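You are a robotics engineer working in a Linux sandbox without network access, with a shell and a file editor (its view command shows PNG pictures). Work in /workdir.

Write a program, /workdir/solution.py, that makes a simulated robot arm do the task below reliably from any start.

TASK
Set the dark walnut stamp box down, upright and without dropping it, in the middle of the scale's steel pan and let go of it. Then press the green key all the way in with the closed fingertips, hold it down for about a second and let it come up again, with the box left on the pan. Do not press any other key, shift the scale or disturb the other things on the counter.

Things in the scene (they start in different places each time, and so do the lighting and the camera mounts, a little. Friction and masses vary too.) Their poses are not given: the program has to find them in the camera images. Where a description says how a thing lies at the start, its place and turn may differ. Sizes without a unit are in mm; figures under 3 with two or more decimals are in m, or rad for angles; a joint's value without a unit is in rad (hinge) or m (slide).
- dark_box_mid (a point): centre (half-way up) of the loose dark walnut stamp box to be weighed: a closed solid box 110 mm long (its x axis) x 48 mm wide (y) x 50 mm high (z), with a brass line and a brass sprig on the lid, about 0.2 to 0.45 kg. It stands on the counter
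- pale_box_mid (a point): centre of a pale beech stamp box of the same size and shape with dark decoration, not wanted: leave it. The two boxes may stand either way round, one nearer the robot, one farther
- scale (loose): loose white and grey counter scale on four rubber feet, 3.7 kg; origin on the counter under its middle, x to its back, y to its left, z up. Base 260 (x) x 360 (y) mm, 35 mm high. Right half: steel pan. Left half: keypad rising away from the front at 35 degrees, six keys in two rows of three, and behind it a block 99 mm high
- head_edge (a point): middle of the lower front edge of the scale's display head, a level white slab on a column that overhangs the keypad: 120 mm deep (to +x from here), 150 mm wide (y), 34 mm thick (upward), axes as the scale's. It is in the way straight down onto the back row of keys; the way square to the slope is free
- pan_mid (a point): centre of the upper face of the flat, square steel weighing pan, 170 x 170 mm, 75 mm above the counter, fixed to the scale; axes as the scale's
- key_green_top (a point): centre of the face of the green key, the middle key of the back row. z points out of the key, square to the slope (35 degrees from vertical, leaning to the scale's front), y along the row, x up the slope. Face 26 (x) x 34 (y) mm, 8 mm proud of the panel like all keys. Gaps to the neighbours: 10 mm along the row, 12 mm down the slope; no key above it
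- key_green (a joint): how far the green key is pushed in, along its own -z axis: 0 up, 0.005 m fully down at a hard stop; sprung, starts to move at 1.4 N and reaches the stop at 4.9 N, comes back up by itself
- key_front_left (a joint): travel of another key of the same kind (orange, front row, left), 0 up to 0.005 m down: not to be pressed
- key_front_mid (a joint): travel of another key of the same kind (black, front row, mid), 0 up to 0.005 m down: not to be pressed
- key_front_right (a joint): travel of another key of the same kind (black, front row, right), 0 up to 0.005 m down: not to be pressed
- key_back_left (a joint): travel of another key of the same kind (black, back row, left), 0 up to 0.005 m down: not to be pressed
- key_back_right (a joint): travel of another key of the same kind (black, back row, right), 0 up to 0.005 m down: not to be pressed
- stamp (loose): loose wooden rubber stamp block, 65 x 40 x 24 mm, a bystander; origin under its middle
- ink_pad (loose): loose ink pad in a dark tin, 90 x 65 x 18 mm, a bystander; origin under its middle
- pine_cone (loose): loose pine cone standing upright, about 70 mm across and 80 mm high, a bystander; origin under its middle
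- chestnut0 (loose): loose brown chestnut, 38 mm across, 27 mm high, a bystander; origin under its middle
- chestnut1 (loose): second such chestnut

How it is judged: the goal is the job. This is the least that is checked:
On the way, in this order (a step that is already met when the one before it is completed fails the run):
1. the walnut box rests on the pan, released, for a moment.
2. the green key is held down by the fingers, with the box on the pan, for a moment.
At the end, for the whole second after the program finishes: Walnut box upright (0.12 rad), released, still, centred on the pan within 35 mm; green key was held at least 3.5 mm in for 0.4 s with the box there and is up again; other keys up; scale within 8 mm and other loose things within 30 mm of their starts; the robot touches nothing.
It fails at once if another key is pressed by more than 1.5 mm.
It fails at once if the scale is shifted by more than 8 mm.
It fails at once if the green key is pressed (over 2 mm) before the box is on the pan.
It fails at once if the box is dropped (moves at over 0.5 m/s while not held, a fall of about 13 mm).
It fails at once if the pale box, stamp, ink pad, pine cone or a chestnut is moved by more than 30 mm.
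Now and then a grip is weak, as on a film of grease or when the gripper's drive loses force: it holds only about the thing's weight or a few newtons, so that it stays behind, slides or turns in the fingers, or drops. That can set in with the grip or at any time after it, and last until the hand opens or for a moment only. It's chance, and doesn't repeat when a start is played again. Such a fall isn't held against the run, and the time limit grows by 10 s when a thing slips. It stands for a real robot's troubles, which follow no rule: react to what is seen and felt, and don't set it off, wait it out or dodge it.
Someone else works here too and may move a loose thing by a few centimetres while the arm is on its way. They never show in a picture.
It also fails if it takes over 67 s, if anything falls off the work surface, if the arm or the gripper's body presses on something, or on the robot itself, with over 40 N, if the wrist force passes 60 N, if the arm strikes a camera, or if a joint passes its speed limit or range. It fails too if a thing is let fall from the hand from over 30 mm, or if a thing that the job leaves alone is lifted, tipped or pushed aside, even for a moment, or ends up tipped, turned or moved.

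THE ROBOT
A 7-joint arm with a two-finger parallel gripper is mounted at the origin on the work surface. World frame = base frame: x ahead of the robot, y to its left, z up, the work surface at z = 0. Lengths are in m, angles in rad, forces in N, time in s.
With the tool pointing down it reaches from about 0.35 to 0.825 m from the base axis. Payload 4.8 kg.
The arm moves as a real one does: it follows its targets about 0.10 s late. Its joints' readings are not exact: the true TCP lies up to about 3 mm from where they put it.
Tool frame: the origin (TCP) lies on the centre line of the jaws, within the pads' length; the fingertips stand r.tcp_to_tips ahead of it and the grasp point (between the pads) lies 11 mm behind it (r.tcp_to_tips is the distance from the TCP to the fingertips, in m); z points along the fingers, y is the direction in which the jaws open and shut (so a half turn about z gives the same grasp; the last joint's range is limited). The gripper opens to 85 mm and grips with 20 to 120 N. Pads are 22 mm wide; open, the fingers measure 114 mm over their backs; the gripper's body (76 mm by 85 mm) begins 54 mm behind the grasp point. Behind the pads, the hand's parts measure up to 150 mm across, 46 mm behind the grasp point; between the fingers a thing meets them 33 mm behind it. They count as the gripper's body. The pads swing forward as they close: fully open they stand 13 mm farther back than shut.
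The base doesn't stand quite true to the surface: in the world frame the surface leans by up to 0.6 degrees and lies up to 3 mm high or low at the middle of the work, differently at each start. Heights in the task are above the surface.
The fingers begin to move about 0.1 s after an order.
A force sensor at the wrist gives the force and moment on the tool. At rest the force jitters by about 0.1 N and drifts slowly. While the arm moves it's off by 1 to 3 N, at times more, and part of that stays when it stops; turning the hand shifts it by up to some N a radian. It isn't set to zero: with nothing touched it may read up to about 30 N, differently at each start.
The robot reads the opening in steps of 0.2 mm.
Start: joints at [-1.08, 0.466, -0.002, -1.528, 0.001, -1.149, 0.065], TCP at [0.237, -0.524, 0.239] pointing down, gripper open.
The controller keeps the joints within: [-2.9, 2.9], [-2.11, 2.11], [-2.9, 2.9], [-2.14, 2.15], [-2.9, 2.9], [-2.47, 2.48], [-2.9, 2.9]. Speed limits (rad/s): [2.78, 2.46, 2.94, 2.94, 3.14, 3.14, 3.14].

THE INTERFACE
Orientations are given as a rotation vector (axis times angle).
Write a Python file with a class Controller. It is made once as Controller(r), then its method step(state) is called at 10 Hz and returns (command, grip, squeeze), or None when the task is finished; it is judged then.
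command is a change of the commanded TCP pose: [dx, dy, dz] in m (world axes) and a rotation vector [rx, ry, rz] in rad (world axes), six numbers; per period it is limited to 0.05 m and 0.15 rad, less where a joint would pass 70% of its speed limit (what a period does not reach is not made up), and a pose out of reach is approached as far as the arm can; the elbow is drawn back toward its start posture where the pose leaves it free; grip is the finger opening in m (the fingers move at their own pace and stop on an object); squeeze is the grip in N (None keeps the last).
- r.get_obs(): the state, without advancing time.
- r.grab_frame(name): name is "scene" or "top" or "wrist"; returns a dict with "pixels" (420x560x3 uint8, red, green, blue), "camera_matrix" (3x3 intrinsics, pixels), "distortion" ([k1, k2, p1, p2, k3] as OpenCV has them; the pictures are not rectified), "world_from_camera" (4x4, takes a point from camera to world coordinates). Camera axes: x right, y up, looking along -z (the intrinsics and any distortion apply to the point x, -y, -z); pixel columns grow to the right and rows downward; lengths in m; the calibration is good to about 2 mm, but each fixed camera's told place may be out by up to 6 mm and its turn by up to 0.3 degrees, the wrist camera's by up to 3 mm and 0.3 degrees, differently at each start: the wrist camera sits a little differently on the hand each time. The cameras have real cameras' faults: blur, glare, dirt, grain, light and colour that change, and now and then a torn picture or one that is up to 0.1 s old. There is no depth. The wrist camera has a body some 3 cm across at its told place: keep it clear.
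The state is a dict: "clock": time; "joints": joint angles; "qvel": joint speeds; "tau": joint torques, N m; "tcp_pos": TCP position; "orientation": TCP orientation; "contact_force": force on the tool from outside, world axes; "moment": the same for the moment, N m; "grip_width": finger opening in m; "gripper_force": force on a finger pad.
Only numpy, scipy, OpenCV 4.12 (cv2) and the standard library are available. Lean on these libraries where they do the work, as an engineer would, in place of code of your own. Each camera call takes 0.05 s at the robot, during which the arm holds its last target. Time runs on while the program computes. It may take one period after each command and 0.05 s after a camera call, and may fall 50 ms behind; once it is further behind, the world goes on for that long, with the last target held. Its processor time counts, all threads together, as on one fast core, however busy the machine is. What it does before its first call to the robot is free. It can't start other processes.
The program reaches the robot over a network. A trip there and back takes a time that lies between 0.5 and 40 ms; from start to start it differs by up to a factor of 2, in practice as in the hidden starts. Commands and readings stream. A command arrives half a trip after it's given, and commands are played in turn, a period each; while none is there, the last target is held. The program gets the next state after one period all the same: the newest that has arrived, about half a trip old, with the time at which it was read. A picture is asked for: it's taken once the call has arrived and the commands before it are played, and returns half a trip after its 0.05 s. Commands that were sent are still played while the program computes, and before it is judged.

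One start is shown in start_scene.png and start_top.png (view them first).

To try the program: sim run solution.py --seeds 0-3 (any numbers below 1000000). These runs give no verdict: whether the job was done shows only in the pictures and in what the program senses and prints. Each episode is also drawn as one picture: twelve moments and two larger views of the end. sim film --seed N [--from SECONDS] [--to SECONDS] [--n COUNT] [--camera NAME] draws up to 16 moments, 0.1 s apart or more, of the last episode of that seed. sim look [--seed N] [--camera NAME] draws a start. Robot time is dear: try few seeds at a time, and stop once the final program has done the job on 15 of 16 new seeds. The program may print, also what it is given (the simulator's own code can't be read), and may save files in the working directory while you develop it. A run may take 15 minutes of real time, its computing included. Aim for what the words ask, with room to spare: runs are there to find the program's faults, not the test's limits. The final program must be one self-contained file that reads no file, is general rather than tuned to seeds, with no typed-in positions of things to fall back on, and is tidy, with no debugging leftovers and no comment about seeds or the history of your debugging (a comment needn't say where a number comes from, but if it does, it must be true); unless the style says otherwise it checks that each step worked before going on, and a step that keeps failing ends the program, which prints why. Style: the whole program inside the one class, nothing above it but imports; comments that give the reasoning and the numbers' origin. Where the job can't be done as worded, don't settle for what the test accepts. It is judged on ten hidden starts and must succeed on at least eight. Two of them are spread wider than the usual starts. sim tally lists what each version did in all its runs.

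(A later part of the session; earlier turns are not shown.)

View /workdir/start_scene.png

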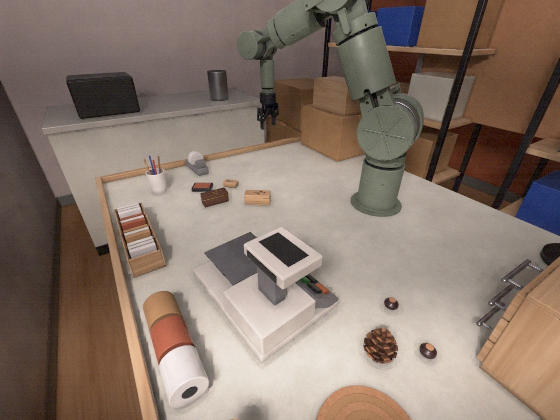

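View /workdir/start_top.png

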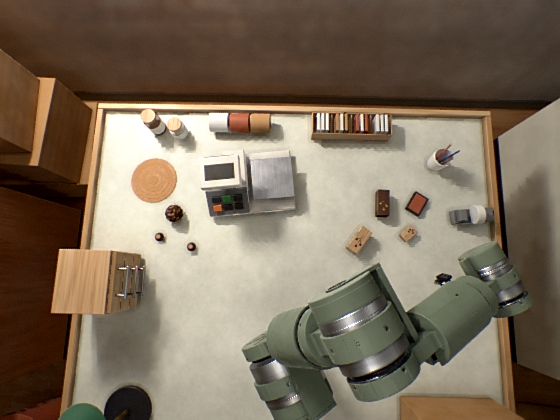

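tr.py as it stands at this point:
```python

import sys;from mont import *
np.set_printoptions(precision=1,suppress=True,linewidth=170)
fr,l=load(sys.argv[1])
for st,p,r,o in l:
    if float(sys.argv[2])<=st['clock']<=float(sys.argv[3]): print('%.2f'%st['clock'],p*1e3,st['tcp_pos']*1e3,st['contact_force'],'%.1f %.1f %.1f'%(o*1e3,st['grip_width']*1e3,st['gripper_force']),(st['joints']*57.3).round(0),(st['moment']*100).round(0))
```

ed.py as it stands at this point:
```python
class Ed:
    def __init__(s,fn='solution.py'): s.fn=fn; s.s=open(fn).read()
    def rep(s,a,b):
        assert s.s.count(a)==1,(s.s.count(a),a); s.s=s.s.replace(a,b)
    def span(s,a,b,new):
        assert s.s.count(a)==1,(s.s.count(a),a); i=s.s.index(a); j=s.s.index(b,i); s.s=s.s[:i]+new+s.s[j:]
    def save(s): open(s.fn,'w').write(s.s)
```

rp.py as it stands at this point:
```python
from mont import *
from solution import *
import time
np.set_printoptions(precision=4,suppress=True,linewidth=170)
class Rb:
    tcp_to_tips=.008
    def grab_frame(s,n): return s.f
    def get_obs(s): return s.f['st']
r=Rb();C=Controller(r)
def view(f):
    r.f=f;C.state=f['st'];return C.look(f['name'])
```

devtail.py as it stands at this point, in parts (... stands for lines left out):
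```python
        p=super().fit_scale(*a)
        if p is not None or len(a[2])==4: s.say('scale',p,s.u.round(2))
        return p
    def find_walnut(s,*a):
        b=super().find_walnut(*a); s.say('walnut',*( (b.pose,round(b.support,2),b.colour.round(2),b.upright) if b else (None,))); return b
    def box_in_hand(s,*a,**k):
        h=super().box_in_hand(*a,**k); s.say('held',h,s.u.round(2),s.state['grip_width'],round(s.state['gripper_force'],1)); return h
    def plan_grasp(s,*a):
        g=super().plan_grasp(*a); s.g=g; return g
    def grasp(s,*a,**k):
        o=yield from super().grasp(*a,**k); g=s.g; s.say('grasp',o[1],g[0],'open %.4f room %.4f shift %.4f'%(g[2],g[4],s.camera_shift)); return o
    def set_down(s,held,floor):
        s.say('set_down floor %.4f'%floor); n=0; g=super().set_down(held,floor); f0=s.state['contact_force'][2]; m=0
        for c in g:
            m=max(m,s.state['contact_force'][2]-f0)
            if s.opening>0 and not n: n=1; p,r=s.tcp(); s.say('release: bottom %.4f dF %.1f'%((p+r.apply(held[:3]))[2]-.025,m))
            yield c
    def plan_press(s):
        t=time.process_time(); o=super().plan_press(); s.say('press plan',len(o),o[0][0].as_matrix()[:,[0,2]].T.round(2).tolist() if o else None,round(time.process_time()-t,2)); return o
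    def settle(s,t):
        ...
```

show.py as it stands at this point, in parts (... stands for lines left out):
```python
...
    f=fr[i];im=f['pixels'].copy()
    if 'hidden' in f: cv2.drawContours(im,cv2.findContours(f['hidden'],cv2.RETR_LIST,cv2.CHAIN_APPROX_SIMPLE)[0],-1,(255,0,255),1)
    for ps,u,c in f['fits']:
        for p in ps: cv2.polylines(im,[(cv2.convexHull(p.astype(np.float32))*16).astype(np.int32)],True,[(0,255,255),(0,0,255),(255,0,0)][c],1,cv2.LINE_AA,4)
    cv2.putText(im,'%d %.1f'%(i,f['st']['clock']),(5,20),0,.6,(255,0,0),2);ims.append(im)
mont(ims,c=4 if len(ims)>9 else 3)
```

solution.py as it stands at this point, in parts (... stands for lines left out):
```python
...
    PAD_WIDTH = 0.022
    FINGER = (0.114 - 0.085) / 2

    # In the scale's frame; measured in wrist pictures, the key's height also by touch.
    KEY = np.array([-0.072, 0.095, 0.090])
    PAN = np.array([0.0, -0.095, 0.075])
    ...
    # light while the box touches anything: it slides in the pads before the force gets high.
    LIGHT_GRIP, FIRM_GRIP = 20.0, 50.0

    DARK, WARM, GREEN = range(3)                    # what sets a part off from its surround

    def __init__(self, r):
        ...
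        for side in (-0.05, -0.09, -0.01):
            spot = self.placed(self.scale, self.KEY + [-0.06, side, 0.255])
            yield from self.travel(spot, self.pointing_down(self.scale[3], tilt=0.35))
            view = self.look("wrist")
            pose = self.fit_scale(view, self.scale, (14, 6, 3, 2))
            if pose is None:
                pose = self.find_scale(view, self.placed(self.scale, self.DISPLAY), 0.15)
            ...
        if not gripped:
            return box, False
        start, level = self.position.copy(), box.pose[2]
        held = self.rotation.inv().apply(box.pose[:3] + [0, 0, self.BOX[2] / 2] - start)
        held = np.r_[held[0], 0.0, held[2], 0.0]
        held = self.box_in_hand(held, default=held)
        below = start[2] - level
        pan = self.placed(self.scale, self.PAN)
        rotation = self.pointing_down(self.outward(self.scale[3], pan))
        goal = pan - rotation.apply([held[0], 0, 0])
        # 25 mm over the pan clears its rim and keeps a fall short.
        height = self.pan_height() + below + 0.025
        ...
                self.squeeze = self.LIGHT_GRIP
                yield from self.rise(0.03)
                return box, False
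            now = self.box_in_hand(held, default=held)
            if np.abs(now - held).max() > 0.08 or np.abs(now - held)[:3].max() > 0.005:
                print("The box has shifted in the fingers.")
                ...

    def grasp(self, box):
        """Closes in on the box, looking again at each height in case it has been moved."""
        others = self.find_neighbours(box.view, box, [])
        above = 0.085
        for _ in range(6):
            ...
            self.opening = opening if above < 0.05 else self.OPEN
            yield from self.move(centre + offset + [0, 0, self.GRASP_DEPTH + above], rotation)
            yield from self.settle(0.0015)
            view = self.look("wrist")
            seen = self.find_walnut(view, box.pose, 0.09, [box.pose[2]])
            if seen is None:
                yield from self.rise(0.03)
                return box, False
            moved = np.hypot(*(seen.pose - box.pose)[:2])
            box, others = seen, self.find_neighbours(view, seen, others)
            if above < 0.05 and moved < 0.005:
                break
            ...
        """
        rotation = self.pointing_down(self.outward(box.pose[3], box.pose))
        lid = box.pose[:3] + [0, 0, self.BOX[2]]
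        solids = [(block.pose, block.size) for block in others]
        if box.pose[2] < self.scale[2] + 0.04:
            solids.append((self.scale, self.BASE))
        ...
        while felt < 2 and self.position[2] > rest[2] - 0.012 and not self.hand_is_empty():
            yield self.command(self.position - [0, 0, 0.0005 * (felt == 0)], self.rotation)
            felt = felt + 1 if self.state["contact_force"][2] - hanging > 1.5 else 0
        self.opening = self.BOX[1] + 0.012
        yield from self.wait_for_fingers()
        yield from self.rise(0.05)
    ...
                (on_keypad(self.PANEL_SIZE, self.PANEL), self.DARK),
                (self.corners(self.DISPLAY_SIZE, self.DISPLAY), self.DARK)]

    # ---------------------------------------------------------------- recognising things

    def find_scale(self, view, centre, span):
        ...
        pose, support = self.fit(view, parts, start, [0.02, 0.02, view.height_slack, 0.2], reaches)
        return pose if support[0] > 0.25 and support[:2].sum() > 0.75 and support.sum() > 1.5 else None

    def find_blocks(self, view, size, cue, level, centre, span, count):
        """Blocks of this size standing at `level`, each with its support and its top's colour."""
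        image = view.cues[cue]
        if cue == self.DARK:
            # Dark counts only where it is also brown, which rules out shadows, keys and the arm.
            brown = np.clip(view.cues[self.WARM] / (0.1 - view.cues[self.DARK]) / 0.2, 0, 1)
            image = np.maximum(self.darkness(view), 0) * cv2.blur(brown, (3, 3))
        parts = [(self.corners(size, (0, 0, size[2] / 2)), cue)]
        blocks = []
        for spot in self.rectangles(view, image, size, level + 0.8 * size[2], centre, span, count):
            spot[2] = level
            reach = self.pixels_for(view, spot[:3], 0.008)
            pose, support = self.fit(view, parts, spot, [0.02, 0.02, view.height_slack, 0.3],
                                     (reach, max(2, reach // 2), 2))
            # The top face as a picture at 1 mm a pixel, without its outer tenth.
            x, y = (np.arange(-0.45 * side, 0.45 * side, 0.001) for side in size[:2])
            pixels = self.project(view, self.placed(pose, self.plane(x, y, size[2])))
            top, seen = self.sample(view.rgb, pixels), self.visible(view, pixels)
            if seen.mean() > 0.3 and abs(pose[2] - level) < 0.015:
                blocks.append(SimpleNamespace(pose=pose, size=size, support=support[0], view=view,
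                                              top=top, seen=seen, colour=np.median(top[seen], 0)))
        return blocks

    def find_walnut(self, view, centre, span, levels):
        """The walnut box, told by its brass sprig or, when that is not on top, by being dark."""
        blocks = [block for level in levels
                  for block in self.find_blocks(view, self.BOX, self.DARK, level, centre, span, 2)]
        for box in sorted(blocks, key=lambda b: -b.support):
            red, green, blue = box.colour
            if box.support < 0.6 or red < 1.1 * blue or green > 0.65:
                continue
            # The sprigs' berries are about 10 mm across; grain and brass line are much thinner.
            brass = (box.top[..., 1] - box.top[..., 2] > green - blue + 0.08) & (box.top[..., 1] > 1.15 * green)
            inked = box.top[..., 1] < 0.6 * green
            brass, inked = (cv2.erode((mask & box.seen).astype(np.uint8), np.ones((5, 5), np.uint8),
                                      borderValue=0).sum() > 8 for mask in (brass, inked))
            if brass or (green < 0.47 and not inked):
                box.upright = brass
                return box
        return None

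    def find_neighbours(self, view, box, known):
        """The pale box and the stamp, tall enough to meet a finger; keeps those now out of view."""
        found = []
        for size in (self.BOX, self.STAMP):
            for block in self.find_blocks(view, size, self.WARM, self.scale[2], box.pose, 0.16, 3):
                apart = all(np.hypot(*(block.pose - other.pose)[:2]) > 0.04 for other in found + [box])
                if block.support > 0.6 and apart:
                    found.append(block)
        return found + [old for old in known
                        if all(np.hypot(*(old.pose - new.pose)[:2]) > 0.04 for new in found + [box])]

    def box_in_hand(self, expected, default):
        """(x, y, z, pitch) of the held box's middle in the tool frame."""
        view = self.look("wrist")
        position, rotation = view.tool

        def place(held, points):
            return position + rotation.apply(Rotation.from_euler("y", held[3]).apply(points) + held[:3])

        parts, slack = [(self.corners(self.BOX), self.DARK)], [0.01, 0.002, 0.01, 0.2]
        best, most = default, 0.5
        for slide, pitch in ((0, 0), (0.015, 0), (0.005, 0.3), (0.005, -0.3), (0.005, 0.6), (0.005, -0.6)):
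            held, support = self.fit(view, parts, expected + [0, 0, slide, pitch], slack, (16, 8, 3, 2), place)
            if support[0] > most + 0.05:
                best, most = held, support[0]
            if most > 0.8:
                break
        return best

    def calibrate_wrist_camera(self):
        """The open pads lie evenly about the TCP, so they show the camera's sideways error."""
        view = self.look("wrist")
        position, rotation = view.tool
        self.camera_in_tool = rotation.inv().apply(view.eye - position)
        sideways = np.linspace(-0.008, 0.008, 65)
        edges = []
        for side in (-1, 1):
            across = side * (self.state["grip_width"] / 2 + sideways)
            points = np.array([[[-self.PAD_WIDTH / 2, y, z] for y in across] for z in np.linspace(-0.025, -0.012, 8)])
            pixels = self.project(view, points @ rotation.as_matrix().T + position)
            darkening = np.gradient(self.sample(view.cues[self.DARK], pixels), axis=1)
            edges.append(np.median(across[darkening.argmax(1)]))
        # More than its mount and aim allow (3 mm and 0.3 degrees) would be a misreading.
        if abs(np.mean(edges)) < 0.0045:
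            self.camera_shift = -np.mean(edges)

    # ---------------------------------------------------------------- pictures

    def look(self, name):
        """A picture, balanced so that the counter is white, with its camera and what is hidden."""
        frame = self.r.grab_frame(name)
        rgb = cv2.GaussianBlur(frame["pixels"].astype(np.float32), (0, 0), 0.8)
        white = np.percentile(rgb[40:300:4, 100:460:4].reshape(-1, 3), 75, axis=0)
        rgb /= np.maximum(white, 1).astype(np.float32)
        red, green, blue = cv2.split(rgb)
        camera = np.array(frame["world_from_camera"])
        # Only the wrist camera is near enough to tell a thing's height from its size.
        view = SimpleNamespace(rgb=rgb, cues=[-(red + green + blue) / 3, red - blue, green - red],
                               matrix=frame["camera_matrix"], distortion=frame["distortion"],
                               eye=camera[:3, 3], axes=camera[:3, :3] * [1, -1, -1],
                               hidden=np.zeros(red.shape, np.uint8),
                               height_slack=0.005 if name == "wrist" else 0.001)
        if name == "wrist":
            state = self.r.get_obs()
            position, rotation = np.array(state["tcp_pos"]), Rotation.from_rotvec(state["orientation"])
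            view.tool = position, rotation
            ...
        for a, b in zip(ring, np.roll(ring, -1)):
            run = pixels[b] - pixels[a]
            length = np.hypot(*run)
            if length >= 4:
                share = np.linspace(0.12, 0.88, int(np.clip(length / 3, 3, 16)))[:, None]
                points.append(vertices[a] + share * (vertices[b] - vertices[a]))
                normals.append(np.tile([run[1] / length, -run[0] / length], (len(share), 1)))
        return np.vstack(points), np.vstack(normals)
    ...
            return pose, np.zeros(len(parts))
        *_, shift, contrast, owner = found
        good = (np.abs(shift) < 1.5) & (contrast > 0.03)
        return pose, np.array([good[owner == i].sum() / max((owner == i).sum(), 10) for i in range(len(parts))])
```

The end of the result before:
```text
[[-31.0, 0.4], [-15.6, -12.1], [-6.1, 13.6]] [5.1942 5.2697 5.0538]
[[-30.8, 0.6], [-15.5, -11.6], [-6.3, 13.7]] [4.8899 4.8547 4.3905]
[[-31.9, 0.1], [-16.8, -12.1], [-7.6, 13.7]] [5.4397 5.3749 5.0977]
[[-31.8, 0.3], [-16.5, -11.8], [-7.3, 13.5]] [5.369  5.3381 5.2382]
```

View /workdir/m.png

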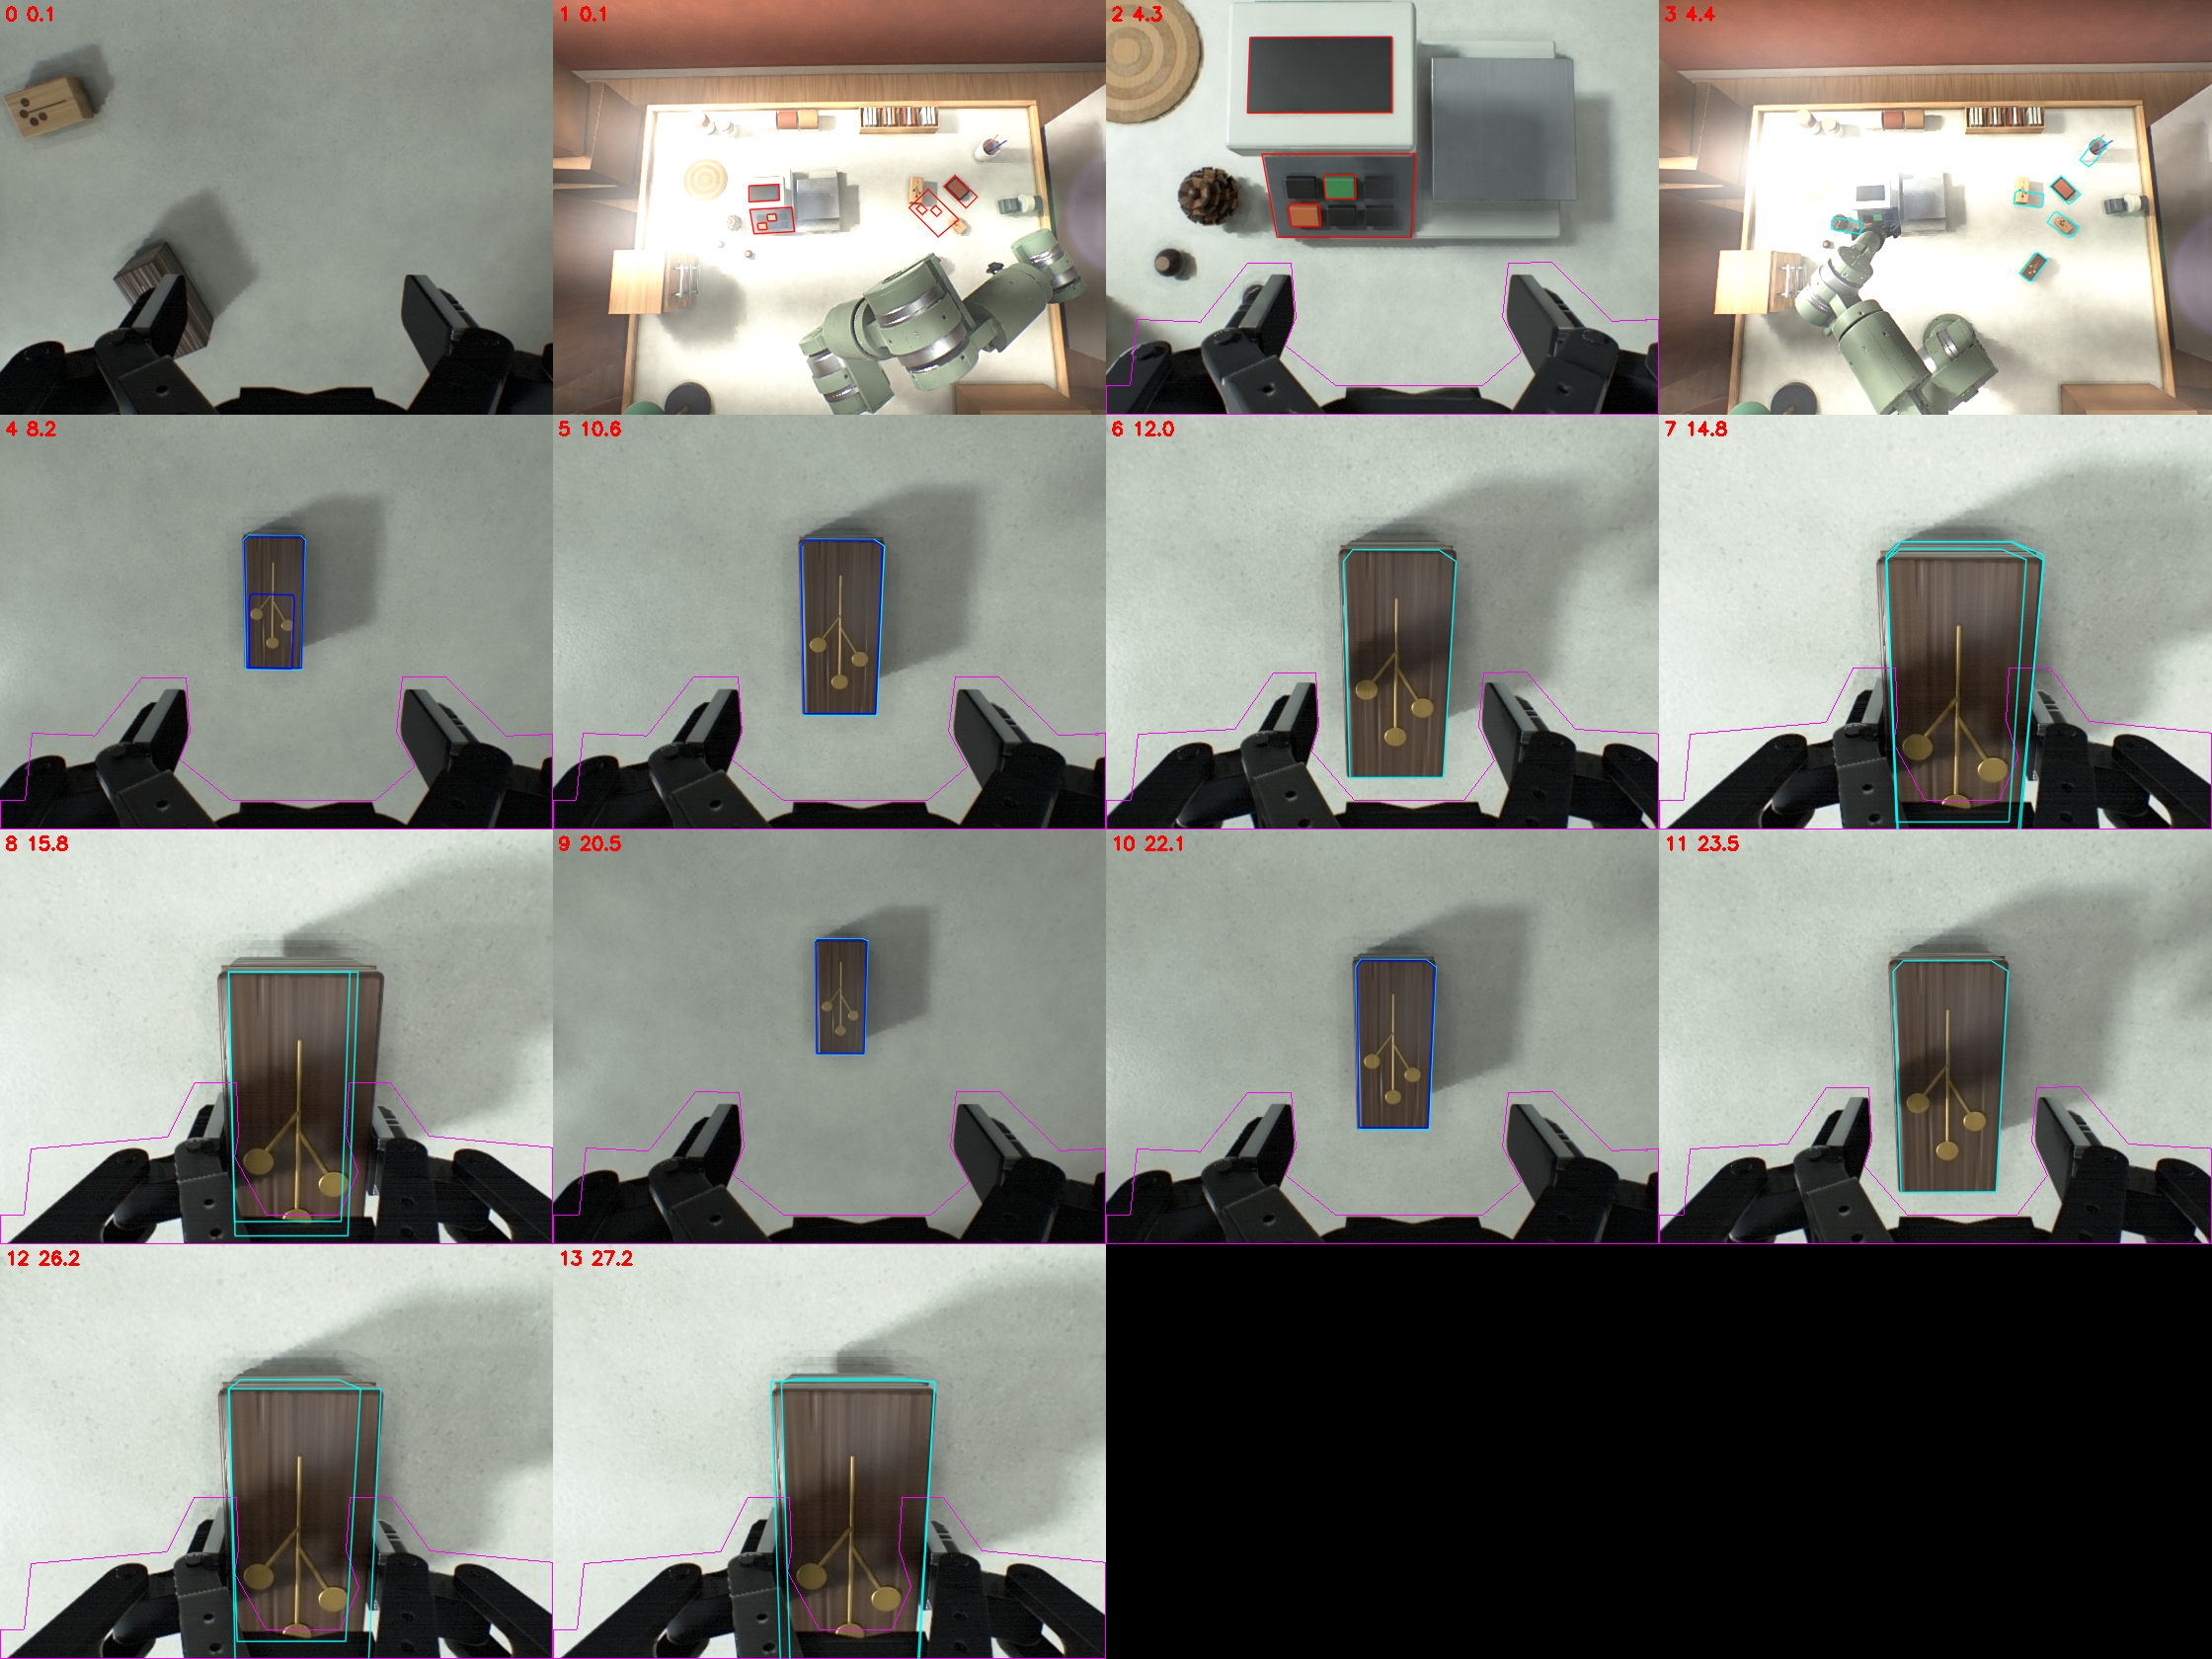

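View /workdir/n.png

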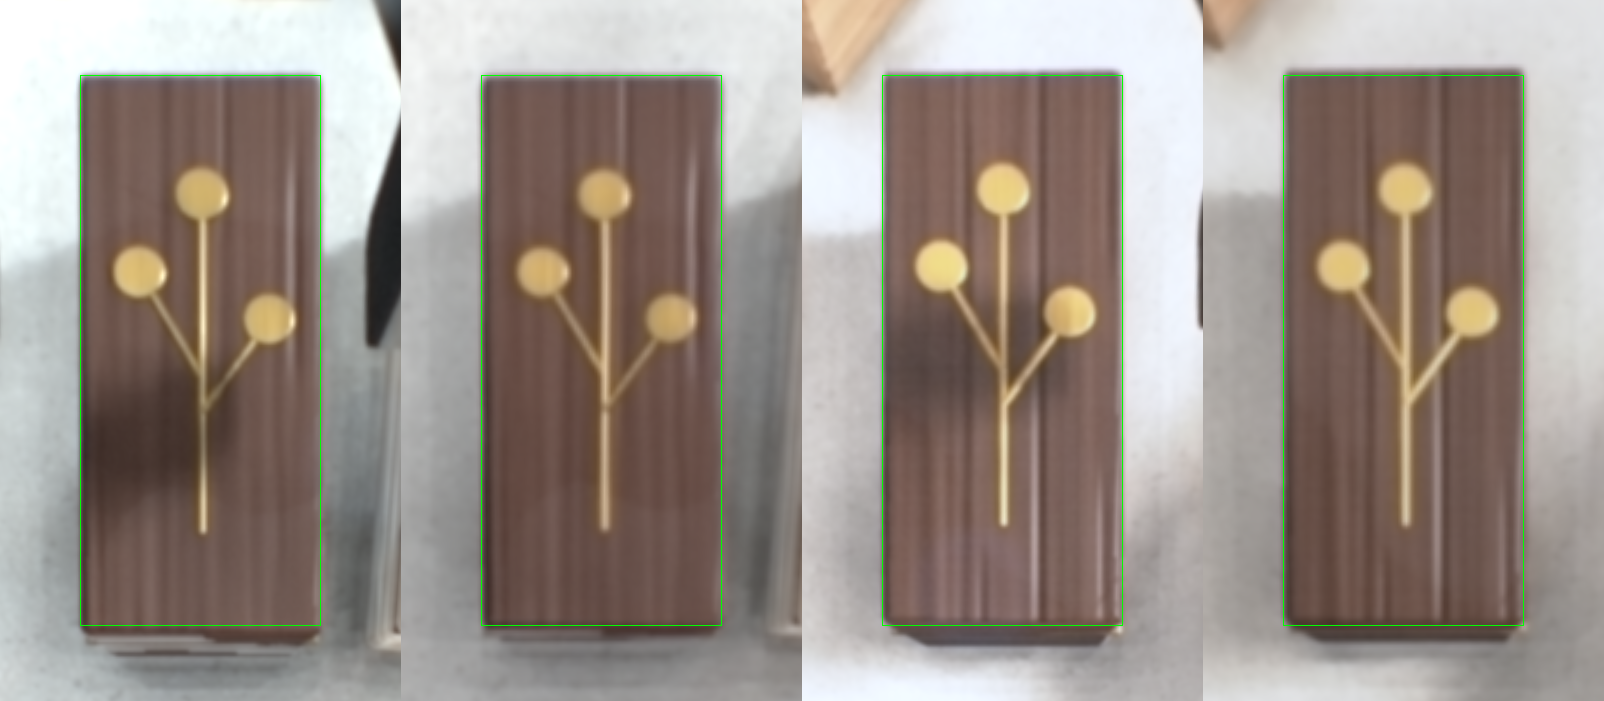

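```bash
cd /workdir; python3 tr.py 214491916 14.2 15.8; python3 tr.py 214491963 14.9 15.9; python3 tr.py 214491916 26.9 28
python3 - <<'E'
from ed import Ed
e=Ed()
e.rep("    # In the scale's frame;",'''    # The sprig on both lids, measured in wrist pictures: three berries and a stem along x.
    BERRIES = np.array([[-0.0315, 0.0], [-0.0163, -0.0123], [-0.0070, 0.0133]])
    BERRY_RADIUS = 0.0052
    STEM = (-0.0265, 0.0357, 0.002)                 # from, to, width

    # In the scale's frame;''')
e.rep("DARK, WARM, GREEN = range(3)                    # what sets a part off from its surround","DARK, WARM, GREEN, YELLOW = range(4)            # what sets a part off from its surround")
e.rep("red - blue, green - red],","red - blue, green - red, green - blue],")
e.span("            if length >= 4:","                points.append",'''            if length >= 2:
                count = int(np.clip(length / 3, 1, 16))
                share = 0.08 + 0.84 * (np.arange(count)[:, None] + 0.5) / count
''')
e.rep("max((owner == i).sum(), 10)","max((owner == i).sum(), 8)")
e.rep("    # ---------------------------------------------------------------- recognising things",'''    def lid_parts(self, walnut):
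        """Lid, stem and berries. The glossy sides mirror the counter, so they are left out."""
        wood, sprig = (self.DARK, self.YELLOW) if walnut else (self.WARM, self.DARK)
        top = self.BOX[2]
        start, end, width = self.STEM
        angles = np.arange(10) * np.pi / 5
        disc = 1.03 * self.BERRY_RADIUS * np.c_[np.cos(angles), np.sin(angles)]
        return [(self.corners((*self.BOX[:2], 0), (0, 0, top)), wood),
                (self.corners((end - start, width, 0), ((start + end) / 2, 0, top)), sprig),
                *((np.c_[disc + berry, np.full(len(disc), top)], sprig) for berry in self.BERRIES)]

    # ---------------------------------------------------------------- recognising things''')
e.span("    def find_blocks(","    def calibrate_wrist_camera",'''    def find_blocks(self, view, size, cue, level, centre, span, count):
        """Blocks of this size standing at `level`, by silhouette, each with its top's colour."""
        image = view.cues[cue]
        if cue == self.DARK:
            # Dark counts only where it is also brown, which rules out shadows, keys and the arm.
            brown = np.clip(view.cues[self.WARM] / (0.1 - view.cues[self.DARK]) / 0.2, 0, 1)
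            image = np.maximum(self.darkness(view), 0) * cv2.blur(brown, (3, 3))
        parts = [(self.corners(size, (0, 0, size[2] / 2)), cue)]
        top = self.plane(*(np.linspace(-0.4, 0.4, 12) * side for side in size[:2]), size[2])
        blocks = []
        for spot in self.rectangles(view, image, size, level + 0.8 * size[2], centre, span, count):
            spot[2] = level
            reach = self.pixels_for(view, spot[:3], 0.008)
            pose, support = self.fit(view, parts, spot, [0.02, 0.02, 0.001, 0.3], (reach, max(2, reach // 2), 2))
            pixels = self.project(view, self.placed(pose, top))
            seen = self.visible(view, pixels)
            if seen.mean() > 0.3:
                colour = np.median(self.sample(view.rgb, pixels)[seen], 0)
                blocks.append(SimpleNamespace(pose=pose, size=size, support=support[0], colour=colour))
        return blocks

    def find_box(self, view, walnut, centre, span, level, yaws=None):
        """An upright box by its sprig, which is yellower than walnut but less so than beech."""
        cell = 0.002
        x, y = np.meshgrid(np.arange(-96, 97) * cell / 4, np.arange(-40, 41) * cell / 4, indexing="ij")
        sprig = (x > self.STEM[0]) & (x < self.STEM[1]) & (np.abs(y) < self.STEM[2] / 2 + cell / 8)
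        for berry in self.BERRIES:
            sprig |= np.hypot(x - berry[0], y - berry[1]) < self.BERRY_RADIUS
        template = cv2.GaussianBlur(sprig.astype(np.float32), (0, 0), 2.5)[::4, ::4] * (1 if walnut else -1)
        margin = np.array(template.shape) // 2
        steps = np.arange(-span - 0.05, span + 0.05, cell)
        grid = self.plane(steps, steps, self.BOX[2])
        # A little fixed noise keeps blank or hidden patches from matching by chance.
        noise = np.random.default_rng(0).normal(0, 0.008, grid.shape[:2]).astype(np.float32)
        best, start = 0.5, None
        for yaw in np.arange(24) * np.pi / 24 if yaws is None else yaws:
            frame = np.r_[centre[:2], level, yaw]
            pixels = self.project(view, self.placed(frame, grid))
            plan = self.sample(view.cues[self.YELLOW], pixels) + noise
            for half_turn, pattern in ((0, template), (np.pi, template[::-1, ::-1].copy())):
                _, match, _, peak = cv2.minMaxLoc(cv2.matchTemplate(plan, pattern, cv2.TM_CCOEFF_NORMED))
                if match > best:
                    middle = self.placed(frame, grid[tuple(peak[::-1] + margin)])
                    best, start = match, np.r_[middle[:2], level, yaw + half_turn]
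        if start is None:
            return None
        reach = self.pixels_for(view, start[:3], 0.003)
        pose, support = self.fit(view, self.lid_parts(walnut), start, [0.01, 0.01, view.height_slack, 0.1],
                                 (reach, 3, 2, 2))
        if support[0] < 0.3 or support[1:].mean() < 0.4:
            return None
        return SimpleNamespace(pose=pose, size=self.BOX, support=support.mean(), upright=True, view=view)

    def find_walnut(self, view, centre, span, levels):
        """The walnut box: upright if its sprig shows, else toppled if it is a plain dark block."""
        boxes = [self.find_box(view, True, centre, span, level) for level in levels]
        boxes = [box for box in boxes if box is not None]
        if boxes:
            return max(boxes, key=lambda box: box.support)
        for level in levels:
            for box in self.find_blocks(view, self.BOX, self.DARK, level, centre, span, 2):
                red, green, blue = box.colour
                if box.support > 0.7 and red > 1.1 * blue and green < 0.47:
                    box.upright, box.view = False, view
                    return box
        return None

    def find_neighbours(self, view, box, known):
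        """The pale box and the stamp, tall enough to meet a finger; keeps those now out of view."""
        level = box.pose[2] if box.pose[2] < self.scale[2] + 0.02 else self.scale[2]
        pale = self.find_box(view, False, box.pose, 0.12, level) or known.get("pale")
        found = {"pale": pale} if pale else {}
        taken = [block.pose for block in (box, pale) if block]
        # The ink pad's red face passes for a stamp too, which only adds caution. So does the
        # pale box's own outline, standing in should its sprig not be made out.
        for name, size in (("outline", self.BOX), ("stamp", self.STAMP)):
            if name not in known and not (pale and name == "outline"):
                blocks = self.find_blocks(view, size, self.WARM, level, box.pose, 0.14, 4)
                blocks = [b for b in blocks if b.support > 0.55
                          and all(np.hypot(*(b.pose - pose)[:2]) > 0.045 for pose in taken)]
                if blocks:
                    found[name] = min(blocks, key=lambda b: np.hypot(*(b.pose - box.pose)[:2]))
            elif name in known and not (pale and name == "outline"):
                found[name] = known[name]
        return found

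    def has_slipped(self, origin, axes):
        """Whether the box has left the pose it was gripped in (given in the tool frame)."""
        # A second picture must agree, since one may be torn.
        for _ in range(2):
            view = self.look("wrist")
            position, rotation = view.tool

            def place(change, points):
                turned = Rotation.from_rotvec([0, change[3], change[4]]).apply(origin + axes.apply(points))
                return position + rotation.apply(turned + change[:3])

            change, support = self.fit(view, self.lid_parts(True), np.zeros(5), [0.004, 0.004, 0.004, 0.05, 0.05],
                                       (12, 5, 2), place)
            sprig = np.sort(support[1:])[-2:].mean()
            if sprig > 0.5 and np.abs(change[:3]).max() < 0.005 and abs(change[3]) < 0.10:
                return False
        return True

''')
e.rep("[(block.pose, block.size) for block in others]","[(block.pose, block.size) for block in others.values()]")
e.rep("self.find_neighbours(box.view, box, [])","self.find_neighbours(box.view, box, {})")
e.span('''            view = self.look("wrist")
            seen = self.find_walnut(view, box.pose, 0.09''',"            if seen is None:",'''            view = self.look("wrist")
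            seen = (self.find_box(view, True, box.pose, 0.02, box.pose[2], [box.pose[3]])
                    or self.find_box(self.look("wrist"), True, box.pose, 0.07, box.pose[2]))
''')
e.rep("self.find_neighbours(view, seen, others)","self.find_neighbours(seen.view, seen, others)")
e.rep('''            view = self.look("wrist")
            seen = (self.find_box(view, True''','''            seen = (self.find_box(self.look("wrist"), True''')
e.span("        held = self.rotation.inv().apply(box.pose","        below = start",'''        origin = self.rotation.inv().apply(box.pose[:3] - start)
        axes = self.rotation.inv() * Rotation.from_euler("z", box.pose[3])
''')
e.rep("rotation.apply([held[0], 0, 0])","rotation.apply([origin[0], 0, 0])")
e.span("            now = self.box_in_hand(held","    def grasp(",'''            slipped = self.has_slipped(origin, axes)
            if slipped:
                print("The box has shifted in the fingers.")
                break
        yield from self.set_down(floor + below, slipped)
        middle = self.position + self.rotation.apply(origin)
        box.pose = np.r_[middle[:2], floor, (self.rotation * axes).as_euler("ZYX")[0]]
        return box, floor > self.scale[2] + 0.04

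''')
e.span("    def set_down(","        self.opening = self.BOX[1] + 0.012",'''    def set_down(self, height, slipped):
        """Lowers the box until the floor carries it (expected at TCP `height`) and lets go."""
        # A box that slid or turned in the fingers hangs up to 30 mm lower.
        early = 0.035 if slipped else 0.008
        self.squeeze = self.LIGHT_GRIP
        if self.position[2] > height + early:
            yield from self.move(np.r_[self.position[:2], height + early], self.rotation, speed=0.12 if slipped else 0.04)
        yield from self.wait(0.3)
        # 2 N, the lightest box's weight, shows the touch. A turned box needs 12 N to be pushed
        # level again, and a weak grip gives neither: it slides until the hand is past `height`.
        hanging, felt = self.state["contact_force"][2], 0
        while felt < 2 and self.position[2] > height - 0.012 and not self.hand_is_empty():
            speed = 0.0 if felt else 0.014 if self.position[2] > height + 0.008 else 0.006
            yield self.command(self.position - [0, 0, speed * self.PERIOD], self.rotation)
            felt = felt + 1 if self.state["contact_force"][2] - hanging > (12.0 if slipped else 2.0) else 0
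''')
e.save()
e=Ed('devtail.py')
e.span("    def find_walnut","    def plan_grasp",'''    def find_box(s,v,w,*a):
        b=super().find_box(v,w,*a)
        if b: s.say('walnut' if w else '  pale',b.pose,s.u.round(2))
        return b
    def find_walnut(s,*a):
        b=super().find_walnut(*a)
        if not b or not b.upright: s.say('WALNUT',b and (b.pose,b.support,b.colour))
        return b
    def has_slipped(s,*a):
        h=super().has_slipped(*a); s.say('held',h,s.p,s.u.round(2),round(s.state['grip_width'],4),round(s.state['gripper_force'],1)); return h
''')
e.rep("s.u=u","s.u=u; s.p=p")
e.span("    def set_down","    def plan_press",'''    def set_down(s,h,sl):
        n=0; g=super().set_down(h,sl); f0=s.state['contact_force'][2]; m=0
        for c in g:
            m=max(m,s.state['contact_force'][2]-f0)
            if s.opening>0 and not n: n=1; s.say('release: dz %.4f dF %.1f'%(s.tcp()[0][2]-h,m))
            yield c
''')
e.save()
e=Ed('show.py');e.rep("(255,0,0)][c]","(255,0,0),(0,255,0)][c]");e.save()
E
cat > t5.py <<'E'
from rp import *
for fn,sc,p,ids,hs in (('214491963',[0.5969,0.2075,-0.0032,0.1165],[.555,-.405,0,0],[4,5,6,9,10,11],[7,8]),('214389609',[0.6415,0.0319,0.001,-0.38],[.56,-.26,0,0],[4,5,6,11],[7,8,9,10]),('214491916',[0.5708,0.1922,-0.01,0.04],[.29,-.35,0,0],[4,5,6,9,10,11],[7,8])):
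    fr,l=load(fn);C.camera_shift=0;C.scale=np.array(sc);fit=Controller.fit
    def f2(*a,**k):
        global U,Pp;Pp,U=fit(C,*a,**k);return Pp,U
    C.fit=f2
    for i in ids:
        v=view(fr[i]);t=time.time();c=fr[i]['st']['tcp_pos'];b=C.find_walnut(v,c,.17,[sc[2],sc[2]+.075]);t1=time.time();u=U
        if b is None: print(i,None);continue
        o=C.find_neighbours(v,b,{});print(i,b.pose,round(b.support,2),b.upright,{k:(x.pose,round(x.support,2)) for k,x in o.items()},round(t1-t,2),round(time.time()-t1,2))
        if i==6: bb=b
    st=fr[7]['st'];rot=Rotation.from_rotvec(st['orientation'])
    for i in hs:
        view(fr[i]);print('held',C.has_slipped(rot.inv().apply(bb.pose[:3]-st['tcp_pos']),rot.inv()*Rotation.from_euler('z',bb.pose[3])),Pp,U)
E
OMP_NUM_THREADS=1 python3 t5.py
```

```text
14.28 [ 287.1 -345.6   17.5] [ 287.2 -345.7   17.7] [-2.7  2.3 -2.5] 52.0 68.0 0.0 [ -38.   37.  -10. -114.   12.  -30.  -16.] [-0.  2.  1.]
14.38 [ 287.1 -345.6   17.5] [ 287.2 -345.6   17.7] [-2.9  2.3 -2.6] 0.0 57.4 0.0 [ -38.   37.  -10. -114.   12.  -30.  -16.] [1. 1. 1.]
14.47 [ 287.1 -345.6   17.5] [ 287.2 -345.6   17.7] [-2.7  2.3 -2.5] 0.0 51.9 0.0 [ -38.   37.  -10. -114.   12.  -30.  -16.] [1. 1. 0.]
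14.57 [ 287.1 -345.6   17.5] [ 287.2 -345.6   17.7] [-3.6  1.8 11.8] 0.0 47.9 19.8 [ -38.   37.  -10. -114.   12.  -30.  -16.] [-12.  26.   1.]
14.68 [ 287.1 -345.6   17.5] [ 287.2 -345.6   17.7] [-4.1  1.7 13.4] 0.0 47.9 19.9 [ -38.   37.  -10. -114.   12.  -30.  -16.] [-18.  36.   0.]
14.78 [ 287.1 -345.6   17.9] [ 287.2 -345.7   17.7] [-4.1  1.7 13.3] 0.0 47.9 19.9 [ -38.   37.  -10. -114.   12.  -30.  -16.] [-18.  36.   1.]
15.03 [ 287.1 -345.6   20. ] [ 287.2 -345.7   17.7] [-4.1  1.7 13.5] 0.0 47.9 19.9 [ -38.   37.  -10. -114.   12.  -30.  -16.] [-17.  35.   0.]
15.13 [ 287.1 -345.6   23.5] [ 287.2 -345.7   17.7] [-4.1  1.7 13.4] 0.0 47.9 19.9 [ -38.   37.  -10. -114.   12.  -30.  -16.] [-17.  36.   0.]
15.23 [ 287.1 -345.6   26.9] [ 287.2 -345.6   17.7] [-4.1  1.   0.3] 0.0 47.9 20.1 [ -38.   37.  -10. -114.   12.  -30.  -16.] [-26.  33.   1.]
15.33 [ 287.1 -345.6   29. ] [ 286.8 -344.5   19. ] [-2.8  2.3 -7.1] 0.0 47.9 21.4 [ -38.   37.  -10. -114.   12.  -30.  -16.] [2. 5. 1.]
15.43 [ 287.1 -345.6   29.5] [ 286.6 -343.2   22.5] [-2.9  2.2 -6.9] 0.0 47.9 21.4 [ -38.   37.  -10. -114.   12.  -31.  -16.] [5. 3. 1.]
15.53 [ 287.1 -345.6   29.5] [ 286.  -344.7   27.2] [-2.8  2.1 -6.5] 0.0 47.9 21.4 [ -38.   36.  -10. -114.   12.  -31.  -16.] [0. 6. 1.]
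15.63 [ 287.1 -345.6   29.5] [ 286.3 -345.5   30. ] [-2.3  2.2 -6. ] 0.0 47.4 59.0 [ -38.   36.  -10. -114.   12.  -31.  -16.] [-1.  3.  1.]
15.73 [ 287.1 -345.6   29.5] [ 286.6 -345.2   30.3] [-2.5  2.1 -6.1] 0.0 47.4 59.0 [ -38.   36.  -10. -114.   12.  -31.  -16.] [1. 4. 2.]
14.97 [ 557.3 -398.7   24.1] [ 555.7 -400.7   23.6] [ 4.  -0.   3.8] 52.0 62.6 0.0 [-35.  52.   4. -77.  -4. -52. -18.] [ 5.  4. -4.]
15.07 [ 557.3 -398.7   24.1] [ 555.4 -400.5   23.4] [ 4.1 -0.3  3.8] 0.0 52.4 0.0 [-35.  52.   4. -77.  -4. -52. -18.] [ 4.  4. -5.]
15.17 [ 557.3 -398.7   24.1] [ 555.3 -400.5   23.4] [ 4.  -0.3  3.8] 0.0 51.9 0.0 [-35.  52.   4. -77.  -4. -52. -18.] [ 5.  5. -5.]
15.27 [ 557.3 -398.7   24.1] [ 555.5 -400.6   23.5] [ 2.8  1.1 11.6] 0.0 47.9 21.6 [-35.  52.   4. -77.  -4. -52. -18.] [12. 29. -9.]
15.37 [ 557.3 -398.7   24.1] [ 555.7 -400.4   23.4] [ 2.6 -1.2 10.4] 0.0 47.9 21.5 [-35.  52.   4. -77.  -4. -52. -18.] [-21.  27.  -6.]
15.47 [ 557.3 -398.7   24.6] [ 555.7 -400.3   23.4] [ 2.1 -0.8 11.8] 0.0 47.9 21.7 [-35.  52.   4. -77.  -4. -52. -18.] [-13.  37.  -6.]
15.70 [ 557.3 -398.7   26.6] [ 555.8 -400.3   23.4] [ 1.9 -0.9 12.4] 0.0 47.9 21.8 [-35.  52.   4. -77.  -4. -52. -18.] [-12.  40.  -7.]
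15.80 [ 557.3 -398.7   30.1] [ 555.9 -400.3   23.4] [ 2.1 -1.2 13. ] 0.0 47.9 21.8 [-35.  52.   4. -77.  -4. -52. -18.] [-17.  37.  -6.]
15.90 [ 557.3 -398.7   33.6] [ 556.2 -400.1   23.6] [ 4.2 -0.3  0.9] 0.0 47.9 21.1 [-35.  52.   4. -77.  -4. -52. -18.] [ 6.  7. -5.]
26.93 [ 285.5 -350.1   30.2] [ 284.4 -348.7   27.5] [-2.9  2.5 -6.7] 0.0 47.9 21.4 [ -41.   35.   -7. -115.    9.  -31.  -13.] [2. 4. 1.]
27.03 [ 285.5 -350.1   30.2] [ 284.7 -349.5   30.4] [-2.8  2.  -6.2] 0.0 47.4 59.3 [ -40.   35.   -7. -115.    9.  -31.  -13.] [1. 4. 1.]
27.13 [ 285.5 -350.1   29.6] [ 285.  -349.1   30.9] [-2.8  1.9 -6.3] 0.0 47.4 59.3 [ -40.   35.   -7. -115.    9.  -31.  -13.] [1. 3. 1.]
27.29 [ 285.6 -350.1   26.9] [ 285.1 -349.1   31. ] [-2.8  2.2 -6.5] 0.0 47.4 59.3 [ -40.   35.   -7. -115.    8.  -31.  -13.] [1. 3. 0.]
27.39 [ 285.7 -350.2   22.4] [ 285.4 -349.3   31. ] [-4.6  4.3 -7.2] 0.0 47.4 59.3 [ -40.   35.   -7. -115.    8.  -31.  -13.] [25. 21.  2.]
27.49 [ 285.8 -350.3   17.8] [ 289.1 -355.3   30. ] [-2.1  1.  -5.7] 0.0 47.4 59.4 [ -40.   35.   -7. -115.    8.  -29.  -14.] [-11.  -3.   1.]
27.59 [ 285.8 -350.4   15.1] [ 288.4 -355.2   25.4] [-2.6  1.1 -6.6] 0.0 47.4 59.4 [ -40.   35.   -7. -116.    9.  -26.  -15.] [5. 8. 0.]
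27.69 [ 286.8 -353.2   19.8] [ 286.8 -353.2   19.8] [-0.2 -0.1 19.2] 0.0 47.4 62.7 [ -41.   35.   -7. -118.   10.  -24.  -16.] [16. -4.  3.]
4 [ 0.5527 -0.4111 -0.0022  6.0776] 0.8 True {'pale': (array([ 0.5764, -0.3298, -0.0022,  5.9936]), np.float64(0.98)), 'stamp': (array([ 0.4224, -0.4681, -0.0094, -0.6118]), np.float64(0.86))} 0.25 0.13
5 [ 0.5616 -0.3979 -0.002   6.0756] 0.84 True {'pale': (array([ 0.5761, -0.3293, -0.0027,  5.9913]), np.float64(0.95))} 0.21 0.13
6 [ 0.5616 -0.3977 -0.0011  6.0783] 0.86 True {'stamp': (array([ 0.5684, -0.5382,  0.0054,  0.3603]), np.float64(0.76))} 0.22 0.15
9 [ 0.5705 -0.3963 -0.0021  6.0847] 0.74 True {'pale': (array([ 0.5769, -0.327 , -0.0021,  6.0003]), np.float64(0.98)), 'stamp': (array([ 0.4221, -0.4688, -0.0095, -0.563 ]), np.float64(0.78))} 0.21 0.12
10 [ 0.5701 -0.396  -0.0018  6.0864] 0.84 True {} 0.19 0.16
11 [ 0.5701 -0.3959 -0.0012  6.0867] 0.86 True {'stamp': (array([ 0.5945, -0.3126, -0.0031, -0.2871]), np.float64(0.68))} 0.19 0.15
held False [-0.0005  0.0024 -0.0006 -0.0242  0.0064] [0.6667 0.8    1.     1.     0.9643]
held False [-0.0002  0.0025 -0.0006 -0.0194  0.0046] [0.5   0.8   1.    1.    0.963]
4 [ 0.5631 -0.2605  0.0063  0.0818] 0.79 True {'pale': (array([ 0.418 , -0.3075, -0.0013,  5.7519]), np.float64(0.92))} 0.24 0.12
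5 [ 0.5631 -0.2605  0.0056  0.1003] 0.64 True {} 0.22 0.13
6 [ 0.5587 -0.2611 -0.0012  0.0989] 0.78 True {} 0.21 0.13
11 [ 0.6084 -0.0599  0.0672  5.9101] 0.72 True {} 0.23 0.12
held False [ 0.0013  0.0004 -0.0031 -0.0488  0.0013] [0.9583 0.7429 1.     0.7083 0.84  ]
held False [ 0.0012  0.0003 -0.0032 -0.0495  0.0007] [0.9583 0.7429 1.     0.9167 0.76  ]
held False [ 0.0013  0.0004 -0.003  -0.0455  0.0006] [0.9583 0.8    1.     0.875  0.64  ]
held False [ 0.0015  0.0005 -0.0034 -0.0309 -0.003 ] [0.9167 0.8286 1.     0.75   0.68  ]
4 [ 0.2923 -0.3489 -0.0061  5.5756] 0.76 True {} 0.24 0.12
5 [ 0.2918 -0.3486 -0.0064  5.5764] 0.85 True {} 0.24 0.12
6 [ 0.2917 -0.3485 -0.006   5.5783] 0.88 True {} 0.2 0.12
9 [ 0.2908 -0.3535 -0.0042  5.5749] 0.8 True {} 0.22 0.11
10 [ 0.2896 -0.3528 -0.0067  5.5781] 0.85 True {} 0.23 0.12
11 [ 0.2895 -0.3527 -0.0061  5.58  ] 0.88 True {} 0.21 0.12
held False [ 0.      0.0012 -0.0011 -0.0026 -0.0001] [0.9583 0.8    0.8    1.     0.9643]
held False [-0.      0.0013 -0.0009 -0.0035  0.0013] [0.9583 0.8    0.8    1.     0.8929]
```

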